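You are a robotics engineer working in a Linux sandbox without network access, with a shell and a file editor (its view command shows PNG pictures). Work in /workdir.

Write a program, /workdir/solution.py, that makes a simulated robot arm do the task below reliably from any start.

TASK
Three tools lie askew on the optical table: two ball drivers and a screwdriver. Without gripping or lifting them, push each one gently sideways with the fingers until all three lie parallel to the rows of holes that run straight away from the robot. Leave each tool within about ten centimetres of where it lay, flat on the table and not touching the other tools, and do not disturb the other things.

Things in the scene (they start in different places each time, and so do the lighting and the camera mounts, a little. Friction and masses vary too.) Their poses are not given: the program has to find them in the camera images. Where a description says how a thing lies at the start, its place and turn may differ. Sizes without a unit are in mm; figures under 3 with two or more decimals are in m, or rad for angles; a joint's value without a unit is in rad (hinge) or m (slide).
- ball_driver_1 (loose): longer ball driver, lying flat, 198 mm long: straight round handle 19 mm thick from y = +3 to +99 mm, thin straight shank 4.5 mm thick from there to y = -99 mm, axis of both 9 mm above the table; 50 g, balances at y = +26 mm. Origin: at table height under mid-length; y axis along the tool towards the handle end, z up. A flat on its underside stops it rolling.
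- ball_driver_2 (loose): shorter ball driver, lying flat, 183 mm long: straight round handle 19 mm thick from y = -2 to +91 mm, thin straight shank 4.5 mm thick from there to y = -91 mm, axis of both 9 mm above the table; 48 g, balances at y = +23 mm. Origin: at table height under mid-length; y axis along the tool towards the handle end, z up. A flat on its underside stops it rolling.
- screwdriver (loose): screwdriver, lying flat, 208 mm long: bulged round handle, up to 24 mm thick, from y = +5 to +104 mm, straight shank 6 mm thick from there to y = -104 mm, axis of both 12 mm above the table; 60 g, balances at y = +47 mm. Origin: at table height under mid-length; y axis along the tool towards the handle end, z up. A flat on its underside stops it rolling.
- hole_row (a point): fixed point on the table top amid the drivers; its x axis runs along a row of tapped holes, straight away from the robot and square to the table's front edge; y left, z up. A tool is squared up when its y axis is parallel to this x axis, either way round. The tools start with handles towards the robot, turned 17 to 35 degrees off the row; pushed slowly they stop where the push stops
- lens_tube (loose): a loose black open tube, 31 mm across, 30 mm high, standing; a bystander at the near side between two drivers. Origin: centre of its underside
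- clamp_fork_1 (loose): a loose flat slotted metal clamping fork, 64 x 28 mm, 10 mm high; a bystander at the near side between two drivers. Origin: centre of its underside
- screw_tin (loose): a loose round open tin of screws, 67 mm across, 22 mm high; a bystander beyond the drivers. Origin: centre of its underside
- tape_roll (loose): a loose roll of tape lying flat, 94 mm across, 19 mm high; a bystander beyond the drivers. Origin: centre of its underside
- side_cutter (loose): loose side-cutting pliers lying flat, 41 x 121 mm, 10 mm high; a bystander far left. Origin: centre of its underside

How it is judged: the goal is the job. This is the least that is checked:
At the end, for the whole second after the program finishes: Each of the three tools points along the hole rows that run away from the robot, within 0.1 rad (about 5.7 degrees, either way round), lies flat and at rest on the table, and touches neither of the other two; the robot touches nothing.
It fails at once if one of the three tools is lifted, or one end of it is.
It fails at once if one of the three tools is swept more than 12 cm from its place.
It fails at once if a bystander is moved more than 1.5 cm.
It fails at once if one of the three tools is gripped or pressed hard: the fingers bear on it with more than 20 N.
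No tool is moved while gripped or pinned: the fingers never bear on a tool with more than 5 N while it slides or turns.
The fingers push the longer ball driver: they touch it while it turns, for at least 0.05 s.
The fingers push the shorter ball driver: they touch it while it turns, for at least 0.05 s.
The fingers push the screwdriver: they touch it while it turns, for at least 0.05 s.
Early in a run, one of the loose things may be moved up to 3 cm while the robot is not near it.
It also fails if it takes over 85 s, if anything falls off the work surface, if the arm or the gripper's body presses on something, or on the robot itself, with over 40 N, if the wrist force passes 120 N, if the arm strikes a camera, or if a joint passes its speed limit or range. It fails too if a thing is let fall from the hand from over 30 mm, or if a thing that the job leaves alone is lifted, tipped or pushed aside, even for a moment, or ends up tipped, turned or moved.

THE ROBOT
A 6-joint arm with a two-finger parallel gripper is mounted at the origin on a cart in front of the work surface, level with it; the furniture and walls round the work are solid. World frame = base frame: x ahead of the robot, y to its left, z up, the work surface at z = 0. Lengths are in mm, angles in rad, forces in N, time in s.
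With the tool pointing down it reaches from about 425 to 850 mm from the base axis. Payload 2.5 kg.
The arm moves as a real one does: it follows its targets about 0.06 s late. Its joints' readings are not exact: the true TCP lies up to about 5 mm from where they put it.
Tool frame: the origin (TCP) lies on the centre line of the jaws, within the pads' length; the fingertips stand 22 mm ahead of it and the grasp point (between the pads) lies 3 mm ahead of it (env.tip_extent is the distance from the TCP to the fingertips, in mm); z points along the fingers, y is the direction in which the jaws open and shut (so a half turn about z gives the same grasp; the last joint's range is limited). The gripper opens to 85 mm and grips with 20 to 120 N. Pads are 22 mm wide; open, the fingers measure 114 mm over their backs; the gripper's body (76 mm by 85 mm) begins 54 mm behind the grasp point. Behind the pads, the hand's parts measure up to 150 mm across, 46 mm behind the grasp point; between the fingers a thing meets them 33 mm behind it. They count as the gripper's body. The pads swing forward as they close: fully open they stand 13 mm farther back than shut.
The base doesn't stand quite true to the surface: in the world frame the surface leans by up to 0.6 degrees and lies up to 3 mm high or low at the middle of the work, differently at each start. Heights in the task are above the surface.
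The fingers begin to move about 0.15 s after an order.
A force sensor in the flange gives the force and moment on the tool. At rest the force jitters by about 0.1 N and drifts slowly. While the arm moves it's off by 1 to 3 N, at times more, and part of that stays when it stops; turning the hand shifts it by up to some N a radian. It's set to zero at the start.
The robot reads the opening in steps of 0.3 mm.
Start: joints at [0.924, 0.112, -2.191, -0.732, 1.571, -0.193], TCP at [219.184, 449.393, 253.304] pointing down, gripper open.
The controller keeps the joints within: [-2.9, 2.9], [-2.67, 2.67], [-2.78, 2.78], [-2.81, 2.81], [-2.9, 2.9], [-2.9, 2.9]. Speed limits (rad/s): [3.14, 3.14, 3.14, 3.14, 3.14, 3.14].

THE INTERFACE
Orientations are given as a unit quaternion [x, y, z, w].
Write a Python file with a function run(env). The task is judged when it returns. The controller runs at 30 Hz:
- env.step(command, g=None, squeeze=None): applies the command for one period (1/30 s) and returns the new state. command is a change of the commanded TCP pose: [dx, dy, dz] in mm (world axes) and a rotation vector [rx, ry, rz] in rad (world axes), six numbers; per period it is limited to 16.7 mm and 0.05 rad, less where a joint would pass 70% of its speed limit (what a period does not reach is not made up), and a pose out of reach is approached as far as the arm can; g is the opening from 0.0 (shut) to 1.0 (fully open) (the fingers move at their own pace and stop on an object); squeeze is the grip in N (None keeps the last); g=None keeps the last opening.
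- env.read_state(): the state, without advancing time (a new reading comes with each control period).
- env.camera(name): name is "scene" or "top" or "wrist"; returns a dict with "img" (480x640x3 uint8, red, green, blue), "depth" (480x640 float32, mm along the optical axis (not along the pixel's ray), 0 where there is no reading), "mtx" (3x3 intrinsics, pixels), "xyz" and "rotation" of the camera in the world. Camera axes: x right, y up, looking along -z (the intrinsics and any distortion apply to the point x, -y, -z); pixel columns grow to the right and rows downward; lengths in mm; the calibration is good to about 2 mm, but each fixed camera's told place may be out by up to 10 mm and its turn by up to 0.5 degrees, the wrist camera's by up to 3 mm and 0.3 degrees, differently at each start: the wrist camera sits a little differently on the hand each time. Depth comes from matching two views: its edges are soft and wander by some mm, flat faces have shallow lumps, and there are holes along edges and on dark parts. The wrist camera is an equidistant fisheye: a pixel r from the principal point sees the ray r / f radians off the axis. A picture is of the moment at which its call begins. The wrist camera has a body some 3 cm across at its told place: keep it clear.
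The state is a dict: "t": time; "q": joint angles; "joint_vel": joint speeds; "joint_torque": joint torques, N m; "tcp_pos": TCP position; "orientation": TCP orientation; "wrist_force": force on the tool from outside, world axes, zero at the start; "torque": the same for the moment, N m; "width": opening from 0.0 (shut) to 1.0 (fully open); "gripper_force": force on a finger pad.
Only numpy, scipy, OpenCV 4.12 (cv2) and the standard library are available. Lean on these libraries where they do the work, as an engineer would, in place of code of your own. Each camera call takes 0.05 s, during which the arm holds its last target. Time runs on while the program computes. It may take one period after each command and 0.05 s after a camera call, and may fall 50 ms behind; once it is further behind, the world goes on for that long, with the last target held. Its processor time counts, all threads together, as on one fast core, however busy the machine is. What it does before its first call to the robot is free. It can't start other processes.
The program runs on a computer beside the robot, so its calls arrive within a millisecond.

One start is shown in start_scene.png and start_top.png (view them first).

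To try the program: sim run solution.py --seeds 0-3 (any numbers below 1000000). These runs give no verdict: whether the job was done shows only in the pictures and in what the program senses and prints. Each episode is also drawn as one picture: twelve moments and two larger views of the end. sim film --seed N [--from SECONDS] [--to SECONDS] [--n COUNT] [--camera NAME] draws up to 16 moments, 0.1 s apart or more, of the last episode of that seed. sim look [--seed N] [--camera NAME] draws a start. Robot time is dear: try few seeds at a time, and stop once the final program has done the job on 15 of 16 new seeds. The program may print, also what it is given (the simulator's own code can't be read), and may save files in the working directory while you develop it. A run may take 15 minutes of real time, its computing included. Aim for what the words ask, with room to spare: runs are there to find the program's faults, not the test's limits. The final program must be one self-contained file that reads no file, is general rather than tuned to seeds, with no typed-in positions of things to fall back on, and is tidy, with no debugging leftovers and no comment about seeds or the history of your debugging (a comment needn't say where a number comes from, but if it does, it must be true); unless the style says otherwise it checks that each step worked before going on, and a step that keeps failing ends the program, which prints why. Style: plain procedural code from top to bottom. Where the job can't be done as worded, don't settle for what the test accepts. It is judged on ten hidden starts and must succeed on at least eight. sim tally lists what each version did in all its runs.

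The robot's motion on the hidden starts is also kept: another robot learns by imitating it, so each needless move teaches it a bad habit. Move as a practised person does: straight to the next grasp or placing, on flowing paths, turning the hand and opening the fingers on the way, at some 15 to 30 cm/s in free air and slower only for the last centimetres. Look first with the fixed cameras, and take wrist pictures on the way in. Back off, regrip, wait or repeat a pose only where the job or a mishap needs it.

View /workdir/start_scene.png

View /workdir/start_top.png

```bash
cd /workdir; ls -la; sim --help; sim run --help; sim look --help; nproc; python3 -c "import cv2,scipy,matplotlib;print(1)"
```

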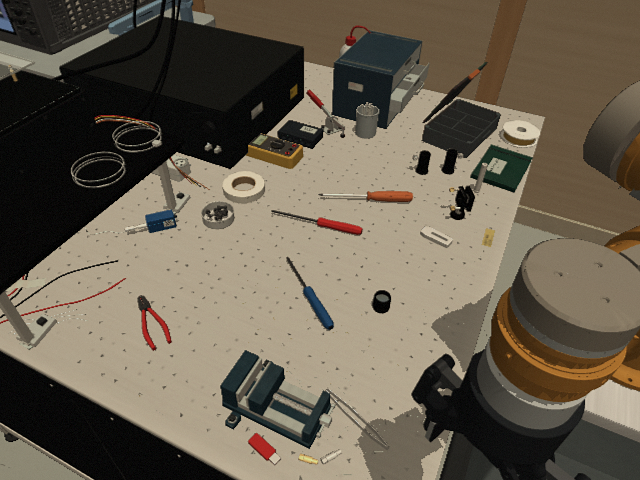

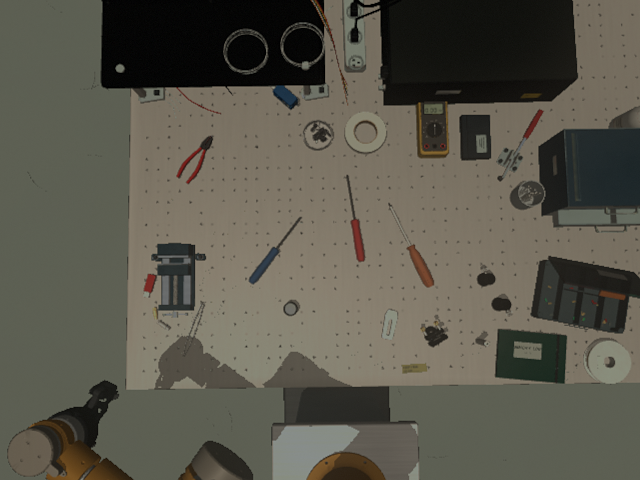

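```text
total 832
drwxr-xr-x  3 agent agent   4096 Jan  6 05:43 .
drwxr-xr-x 23 root  root    4096 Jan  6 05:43 ..
drwxr-xr-x  2 agent agent   4096 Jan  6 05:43 pics
-rw-r--r--  1 agent agent 500663 Jan  1  1970 start_scene.png
-rw-r--r--  1 agent agent 333940 Jan  1  1970 start_top.png
usage: sim [-h] {run,look,film,tally} ...

positional arguments:
  {run,look,film,tally}

options:
  -h, --help            show this help message and exit
usage: sim run [-h] [--seeds SEEDS] [--film] program

positional arguments:
  program

options:
  -h, --help     show this help message and exit
  --seeds SEEDS
  --film
usage: sim look [-h] [--seed SEED] [--camera CAMERA]

options:
  -h, --help       show this help message and exit
  --seed SEED
  --camera CAMERA
4
Traceback (most recent call last):
  File "<string>", line 1, in <module>
    import cv2,scipy,matplotlib;print(1)
    ^^^^^^^^^^^^^^^^^^^^^^^^^^^
ModuleNotFoundError: No module named 'matplotlib'
```

```bash
cd /workdir; mkdir -p data; cat > cap.py <<'E'
import numpy as np, pickle, os, time
def run(env):
    d={n:env.camera(n) for n in ("top","scene","wrist")}
    d['top2']=env.camera('top')
    d['s']=env.read_state()
    k=int(abs(d['top']['xyz'][0]*1000))%100000
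    pickle.dump(d,open(f'/workdir/data/c{k}.pkl','wb'))
    print(k,env.tip_extent,d['s'],[a for a in dir(env) if a[0]!='_'])
    for n in ("top","scene","wrist"):
        print(n,{a:b for a,b in d[n].items() if a not in('img','depth')})
E
time sim run cap.py --seeds 0-7; ls data pics
```

```text
seed 0: ran (1.5 s)
  peaks (forces smoothed over 0.04 s; joint_speed as a share of its limit): {'wrist_N': 0.04, 'joint_speed': 0.0}
  printed:
    50404 22.0 {'t': 0.2, 'q': array([ 0.92450013,  0.11151514, -2.19802096, -0.72721915,  1.57080299,
           -0.1924955 ]), 'joint_vel': array([ 0.00032974,  0.00052936, -0.00021162, -0.00012236,  0.00046589,
            0.00052077]), 'joint_torque': array([-9.77514838e-03, -3.04650122e+01,  1.95428263e+01, -5.75561594e+00,
            1.31700111e-03, -3.57455277e-02]), 'tcp_pos': array([216.85827996, 446.31122412, 249.12910243]), 'orientation': array([ 0.84803803,  0.52990406, -0.00537994,  0.00205841]), 'wrist_force': array([-0.35324785, -0.08585239, -0.36608408]), 'torque': array([0.00166318, 0.01046816, 0.00139877]), 'gripper_force': 0.0, 'width': 0.9985011709601873} ['PlanningError', 'camera', 'read_state', 'step', 'tip_extent']
    top {'mtx': array([[611.80726038,   0.        , 317.7965896 ],
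           [  0.        , 611.80726038, 235.14957283],
           [  0.        ,   0.        ,   1.        ]]), 'xyz': array([ 450.40468898,   72.62099842, 1348.54049478]), 'rotation': array([-0.03739996,  0.03453221,  0.70632668, -0.70605339])}
    scene {'mtx': array([[494.63210452,   0.        , 314.71367374],
           [  0.        , 494.63210452, 241.6566828 ],
           [  0.        ,   0.        ,   1.        ]]), 'xyz': array([260.53139978, 653.28632232, 709.04649638]), 'rotation': array([-0.08861187,  0.37171247,  0.90436693, -0.18999535])}
    wrist {'mtx': array([[371.64829954,   0.        , 318.73908929],
           [  0.        , 371.64829954, 233.74818626],
           [  0.        ,   0.        ,   1.        ]]), 'xyz': array([251.54266072, 507.54451711, 369.6918022 ]), 'rotation': array([-0.13912959,  0.03311073, -0.22309982,  0.96424743])}
seed 1: ran (1.5 s)
  peaks (forces smoothed over 0.04 s; joint_speed as a share of its limit): {'wrist_N': 0.28, 'joint_speed': 0.0}
  printed:
    56082 22.0 {'t': 0.2, 'q': array([ 0.92456293,  0.11636329, -2.19806024, -0.72736973,  1.5708297 ,
           -0.19250516]), 'joint_vel': array([-0.00068268,  0.00061518, -0.00143856,  0.00072558,  0.0002856 ,
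            0.00060157]), 'joint_torque': array([-3.63660923e-01, -2.55569517e+01,  1.98267445e+01, -5.72560205e+00,
            1.91734143e-02, -1.73859231e-02]), 'tcp_pos': array([216.64305517, 446.08600963, 246.78546883]), 'orientation': array([ 0.84800495,  0.52992596, -0.00759615,  0.00289375]), 'wrist_force': array([-0.01006816,  0.14025093,  0.04878768]), 'torque': array([ 0.01142929, -0.0015647 ,  0.00079002]), 'gripper_force': 0.0, 'width': 0.9985011709601873} ['PlanningError', 'camera', 'read_state', 'step', 'tip_extent']
    top {'mtx': array([[611.80726038,   0.        , 317.7965896 ],
           [  0.        , 611.80726038, 235.14957283],
           [  0.        ,   0.        ,   1.        ]]), 'xyz': array([ 456.08282758,   71.67896895, 1338.9763161 ]), 'rotation': array([-0.02318726,  0.02590636,  0.71335526, -0.69993963])}
    scene {'mtx': array([[494.63210452,   0.        , 314.71367374],
           [  0.        , 494.63210452, 241.6566828 ],
           [  0.        ,   0.        ,   1.        ]]), 'xyz': array([284.12926635, 677.16149505, 703.79019327]), 'rotation': array([-0.09021947,  0.37069472,  0.89737727, -0.22172036])}
    wrist {'mtx': array([[371.64829954,   0.        , 318.73908929],
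           [  0.        , 371.64829954, 233.74818626],
           [  0.        ,   0.        ,   1.        ]]), 'xyz': array([251.63829987, 507.71653246, 366.81163138]), 'rotation': array([-0.1414857 ,  0.03416006, -0.22292409,  0.96390857])}
seed 2: ran (1.5 s)
  peaks (forces smoothed over 0.04 s; joint_speed as a share of its limit): {'wrist_N': 0.25, 'joint_speed': 0.0}
  printed:
    32366 22.0 {'t': 0.2, 'q': array([ 0.92450819,  0.11640053, -2.19796818, -0.72733845,  1.57079383,
           -0.19249691]), 'joint_vel': array([-0.00077475,  0.00042253, -0.00076993,  0.00130441, -0.000359  ,
           -0.00041727]), 'joint_torque': array([-4.73345185e-03, -2.59205996e+01,  1.95822061e+01, -5.74243215e+00,
            7.87390991e-02,  3.98611122e-02]), 'tcp_pos': array([216.69117678, 446.09301793, 246.80137094]), 'orientation': array([ 0.84802164,  0.52989943, -0.0075788 ,  0.0029061 ]), 'wrist_force': array([-0.25251562, -0.51637669, -0.21707499]), 'torque': array([ 0.01563739, -0.00264373, -0.01261203]), 'gripper_force': 0.0, 'width': 0.9985011709601873} ['PlanningError', 'camera', 'read_state', 'step', 'tip_extent']
    top {'mtx': array([[611.80726038,   0.        , 317.7965896 ],
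           [  0.        , 611.80726038, 235.14957283],
           [  0.        ,   0.        ,   1.        ]]), 'xyz': array([ 432.36689728,   51.99626887, 1370.56763389]), 'rotation': array([-0.04050394,  0.03182546,  0.71690713, -0.69526307])}
    scene {'mtx': array([[494.63210452,   0.        , 314.71367374],
           [  0.        , 494.63210452, 241.6566828 ],
           [  0.        ,   0.        ,   1.        ]]), 'xyz': array([253.21286766, 655.22713159, 710.61789071]), 'rotation': array([-0.0900288 ,  0.36816931,  0.9003179 , -0.21394827])}
    wrist {'mtx': array([[371.64829954,   0.        , 318.73908929],
           [  0.        , 371.64829954, 233.74818626],
           [  0.        ,   0.        ,   1.        ]]), 'xyz': array([251.69269116, 507.7191019 , 366.82488381]), 'rotation': array([-0.14147364,  0.03415415, -0.22295794,  0.96390272])}
seed 3: ran (1.5 s)
  peaks (forces smoothed over 0.04 s; joint_speed as a share of its limit): {'wrist_N': 0.04, 'joint_speed': 0.0}
  printed:
    36026 22.0 {'t': 0.2, 'q': array([ 0.92440335,  0.11151447, -2.19801036, -0.72723045,  1.57078479,
           -0.19250567]), 'joint_vel': array([-6.94072837e-04, -6.69858677e-05,  3.70377552e-04,  1.17512324e-04,
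           -1.06897126e-03,  6.38858347e-04]), 'joint_torque': array([ 2.46375145e-01, -3.05865251e+01,  1.94719432e+01, -5.75045885e+00,
            2.99145829e-02,  1.09802538e-02]), 'tcp_pos': array([216.90867626, 446.29340515, 249.1367071 ]), 'orientation': array([ 0.84806101,  0.52986741, -0.00536626,  0.00206258]), 'wrist_force': array([-0.07667492, -0.23244578,  0.10247075]), 'torque': array([0.00587674, 0.00457941, 0.00596711]), 'gripper_force': 0.0, 'width': 0.9985011709601873} ['PlanningError', 'camera', 'read_state', 'step', 'tip_extent']
    top {'mtx': array([[611.80726038,   0.        , 317.7965896 ],
           [  0.        , 611.80726038, 235.14957283],
           [  0.        ,   0.        ,   1.        ]]), 'xyz': array([ 436.02657996,   57.40542896, 1361.86646683]), 'rotation': array([-0.03496123,  0.03227168,  0.71070871, -0.70187562])}
    scene {'mtx': array([[494.63210452,   0.        , 314.71367374],
           [  0.        , 494.63210452, 241.6566828 ],
           [  0.        ,   0.        ,   1.        ]]), 'xyz': array([258.26979908, 670.68231514, 708.50975671]), 'rotation': array([-0.08983917,  0.37368217,  0.89587751, -0.22292162])}
    wrist {'mtx': array([[371.64829954,   0.        , 318.73908929],
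           [  0.        , 371.64829954, 233.74818626],
           [  0.        ,   0.        ,   1.        ]]), 'xyz': array([251.59031544, 507.52482093, 369.70418658]), 'rotation': array([-0.13912416,  0.0330983 , -0.22314148,  0.964239  ])}
seed 4: ran (1.5 s)
  peaks (forces smoothed over 0.04 s; joint_speed as a share of its limit): {'wrist_N': 0.04, 'joint_speed': 0.0}
  printed:
    55848 22.0 {'t': 0.2, 'q': array([ 0.92453939,  0.11150793, -2.19102895, -0.72715724,  1.57079994,
           -0.19250134]), 'joint_vel': array([ 5.40390865e-04, -8.08182199e-04,  3.97779408e-04, -3.61484530e-05,
            4.39855468e-04, -4.78849773e-04]), 'joint_torque': array([-1.71821362e-01, -3.03285456e+01,  2.23201499e+01, -5.83966563e+00,
           -3.81217952e-02, -2.40606789e-02]), 'tcp_pos': array([218.58080421, 448.62545794, 252.25771421]), 'orientation': array([ 8.48037921e-01,  5.29930593e-01, -2.14050017e-03,  8.18499137e-04]), 'wrist_force': array([ 0.23160053, -0.0442896 , -0.26507082]), 'torque': array([ 0.00745451,  0.00110635, -0.00420376]), 'gripper_force': 0.0, 'width': 0.9985011709601873} ['PlanningError', 'camera', 'read_state', 'step', 'tip_extent']
    top {'mtx': array([[611.80726038,   0.        , 317.7965896 ],
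           [  0.        , 611.80726038, 235.14957283],
           [  0.        ,   0.        ,   1.        ]]), 'xyz': array([ 455.84864174,   70.92623445, 1336.63288658]), 'rotation': array([-0.03174698,  0.03773584,  0.71853017, -0.69374529])}
    scene {'mtx': array([[494.63210452,   0.        , 314.71367374],
           [  0.        , 494.63210452, 241.6566828 ],
           [  0.        ,   0.        ,   1.        ]]), 'xyz': array([275.66762782, 683.61080489, 730.72876439]), 'rotation': array([-0.08191447,  0.37216475,  0.89873031, -0.21694988])}
    wrist {'mtx': array([[371.64829954,   0.        , 318.73908929],
           [  0.        , 371.64829954, 233.74818626],
           [  0.        ,   0.        ,   1.        ]]), 'xyz': array([252.75803797, 509.18614095, 373.2897657 ]), 'rotation': array([-0.13600748,  0.03171893, -0.22327895,  0.96469808])}
seed 5: ran (1.5 s)
  peaks (forces smoothed over 0.04 s; joint_speed as a share of its limit): {'wrist_N': 0.04, 'joint_speed': 0.0}
  printed:
    23940 22.0 {'t': 0.2, 'q': array([ 0.92452417,  0.11150585, -2.1910312 , -0.72714509,  1.57082387,
           -0.1925015 ]), 'joint_vel': array([ 3.77693063e-04,  2.24715669e-04, -1.74784680e-04,  4.35060821e-05,
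           -4.84394502e-04,  1.68151393e-06]), 'joint_torque': array([-4.29174666e-02, -3.06235354e+01,  2.21704157e+01, -5.84027304e+00,
            1.36504522e-02, -2.37522340e-02]), 'tcp_pos': array([218.58157221, 448.62247185, 252.25497219]), 'orientation': array([ 8.48041914e-01,  5.29924176e-01, -2.15054294e-03,  8.09516677e-04]), 'wrist_force': array([-0.16713599, -0.24241647,  0.26198758]), 'torque': array([-0.00392429,  0.01054018,  0.00578682]), 'gripper_force': 0.0, 'width': 0.9985011709601873} ['PlanningError', 'camera', 'read_state', 'step', 'tip_extent']
    top {'mtx': array([[611.80726038,   0.        , 317.7965896 ],
           [  0.        , 611.80726038, 235.14957283],
           [  0.        ,   0.        ,   1.        ]]), 'xyz': array([ 423.94030559,   56.31354154, 1363.30064014]), 'rotation': array([-0.04099831,  0.03711885,  0.71405488, -0.69790183])}
    scene {'mtx': array([[494.63210452,   0.        , 314.71367374],
           [  0.        , 494.63210452, 241.6566828 ],
           [  0.        ,   0.        ,   1.        ]]), 'xyz': array([269.34944545, 681.35640382, 707.14968739]), 'rotation': array([-0.09983234,  0.38350427,  0.89178219, -0.21836326])}
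    wrist {'mtx': array([[371.64829954,   0.        , 318.73908929],
           [  0.        , 371.64829954, 233.74818626],
           [  0.        ,   0.        ,   1.        ]]), 'xyz': array([252.77133166, 509.17378598, 373.28833309]), 'rotation': array([-0.13601114,  0.03172557, -0.22329215,  0.96469429])}
seed 6: ran (1.5 s)
  peaks (forces smoothed over 0.04 s; joint_speed as a share of its limit): {'wrist_N': 0.03, 'joint_speed': 0.0}
  printed:
    39461 22.0 {'t': 0.2, 'q': array([ 0.92457139,  0.1114912 , -2.19805333, -0.72719137,  1.57083173,
           -0.19249715]), 'joint_vel': array([ 0.00082673,  0.00047745, -0.0002759 ,  0.00142088, -0.0002117 ,
           -0.00028794]), 'joint_torque': array([-3.08444434e-01, -3.02173303e+01,  1.96582292e+01, -5.79016288e+00,
           -1.74011085e-02,  3.38460731e-02]), 'tcp_pos': array([216.8108821 , 446.31606115, 249.12003414]), 'orientation': array([ 0.84801867,  0.52993484, -0.00540192,  0.00205166]), 'wrist_force': array([ 0.07336567, -0.14315675, -0.2630138 ]), 'torque': array([ 0.00190428, -0.00255863, -0.00038023]), 'gripper_force': 0.0, 'width': 0.9985011709601873} ['PlanningError', 'camera', 'read_state', 'step', 'tip_extent']
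    top {'mtx': array([[611.80726038,   0.        , 317.7965896 ],
           [  0.        , 611.80726038, 235.14957283],
           [  0.        ,   0.        ,   1.        ]]), 'xyz': array([ 439.46111547,   47.92444205, 1371.26675052]), 'rotation': array([ 0.03311942, -0.03077158, -0.69739794,  0.71525682])}
    scene {'mtx': array([[494.63210452,   0.        , 314.71367374],
           [  0.        , 494.63210452, 241.6566828 ],
           [  0.        ,   0.        ,   1.        ]]), 'xyz': array([284.29120748, 687.19351556, 733.35480547]), 'rotation': array([-0.09103264,  0.37446473,  0.90044226, -0.20172499])}
    wrist {'mtx': array([[371.64829954,   0.        , 318.73908929],
           [  0.        , 371.64829954, 233.74818626],
           [  0.        ,   0.        ,   1.        ]]), 'xyz': array([251.51112294, 507.54525851, 369.66765153]), 'rotation': array([-0.13915799,  0.03312488, -0.22307412,  0.96424879])}
seed 7: ran (1.5 s)
  peaks (forces smoothed over 0.04 s; joint_speed as a share of its limit): {'wrist_N': 0.05, 'joint_speed': 0.0}
  printed:
    39051 22.0 {'t': 0.2, 'q': array([ 0.92446931,  0.11653243, -2.1910283 , -0.72721163,  1.57081579,
           -0.19247806]), 'joint_vel': array([-2.08132188e-04, -7.14766564e-04,  8.27690373e-04,  1.34461118e-03,
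            3.07970148e-04, -7.60220890e-05]), 'joint_torque': array([ 1.39292760e-02, -2.61921778e+01,  2.19933080e+01, -5.83736698e+00,
            1.17036120e-02,  2.33547429e-02]), 'tcp_pos': array([218.42676089, 448.36983075, 249.81008833]), 'orientation': array([ 0.84805523,  0.52988632, -0.00446351,  0.00170028]), 'wrist_force': array([-0.05525865, -0.29014869,  0.0784455 ]), 'torque': array([-0.00133454, -0.00176568, -0.01108496]), 'gripper_force': 0.0, 'width': 0.9985011709601873} ['PlanningError', 'camera', 'read_state', 'step', 'tip_extent']
    top {'mtx': array([[611.80726038,   0.        , 317.7965896 ],
           [  0.        , 611.80726038, 235.14957283],
           [  0.        ,   0.        ,   1.        ]]), 'xyz': array([ 439.05190532,   66.90565727, 1336.74096243]), 'rotation': array([-0.02623293,  0.03930422,  0.71099259, -0.70160997])}
    scene {'mtx': array([[494.63210452,   0.        , 314.71367374],
           [  0.        , 494.63210452, 241.6566828 ],
           [  0.        ,   0.        ,   1.        ]]), 'xyz': array([242.12661432, 661.50851866, 702.21018387]), 'rotation': array([-0.10218233,  0.38546402,  0.89130057, -0.21577665])}
    wrist {'mtx': array([[371.64829954,   0.        , 318.73908929],
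           [  0.        , 371.64829954, 233.74818626],
           [  0.        ,   0.        ,   1.        ]]), 'xyz': array([252.97118945, 509.40472385, 370.50220388]), 'rotation': array([-0.1382544 ,  0.03272072, -0.22316945,  0.96437051])}
8 run
data:
c23940.pkl
c32366.pkl
c36026.pkl
c39051.pkl
c39461.pkl
c50404.pkl
c55848.pkl
c56082.pkl

pics:

real	0m19.942s
user	0m0.021s
sys	0m0.012s
```

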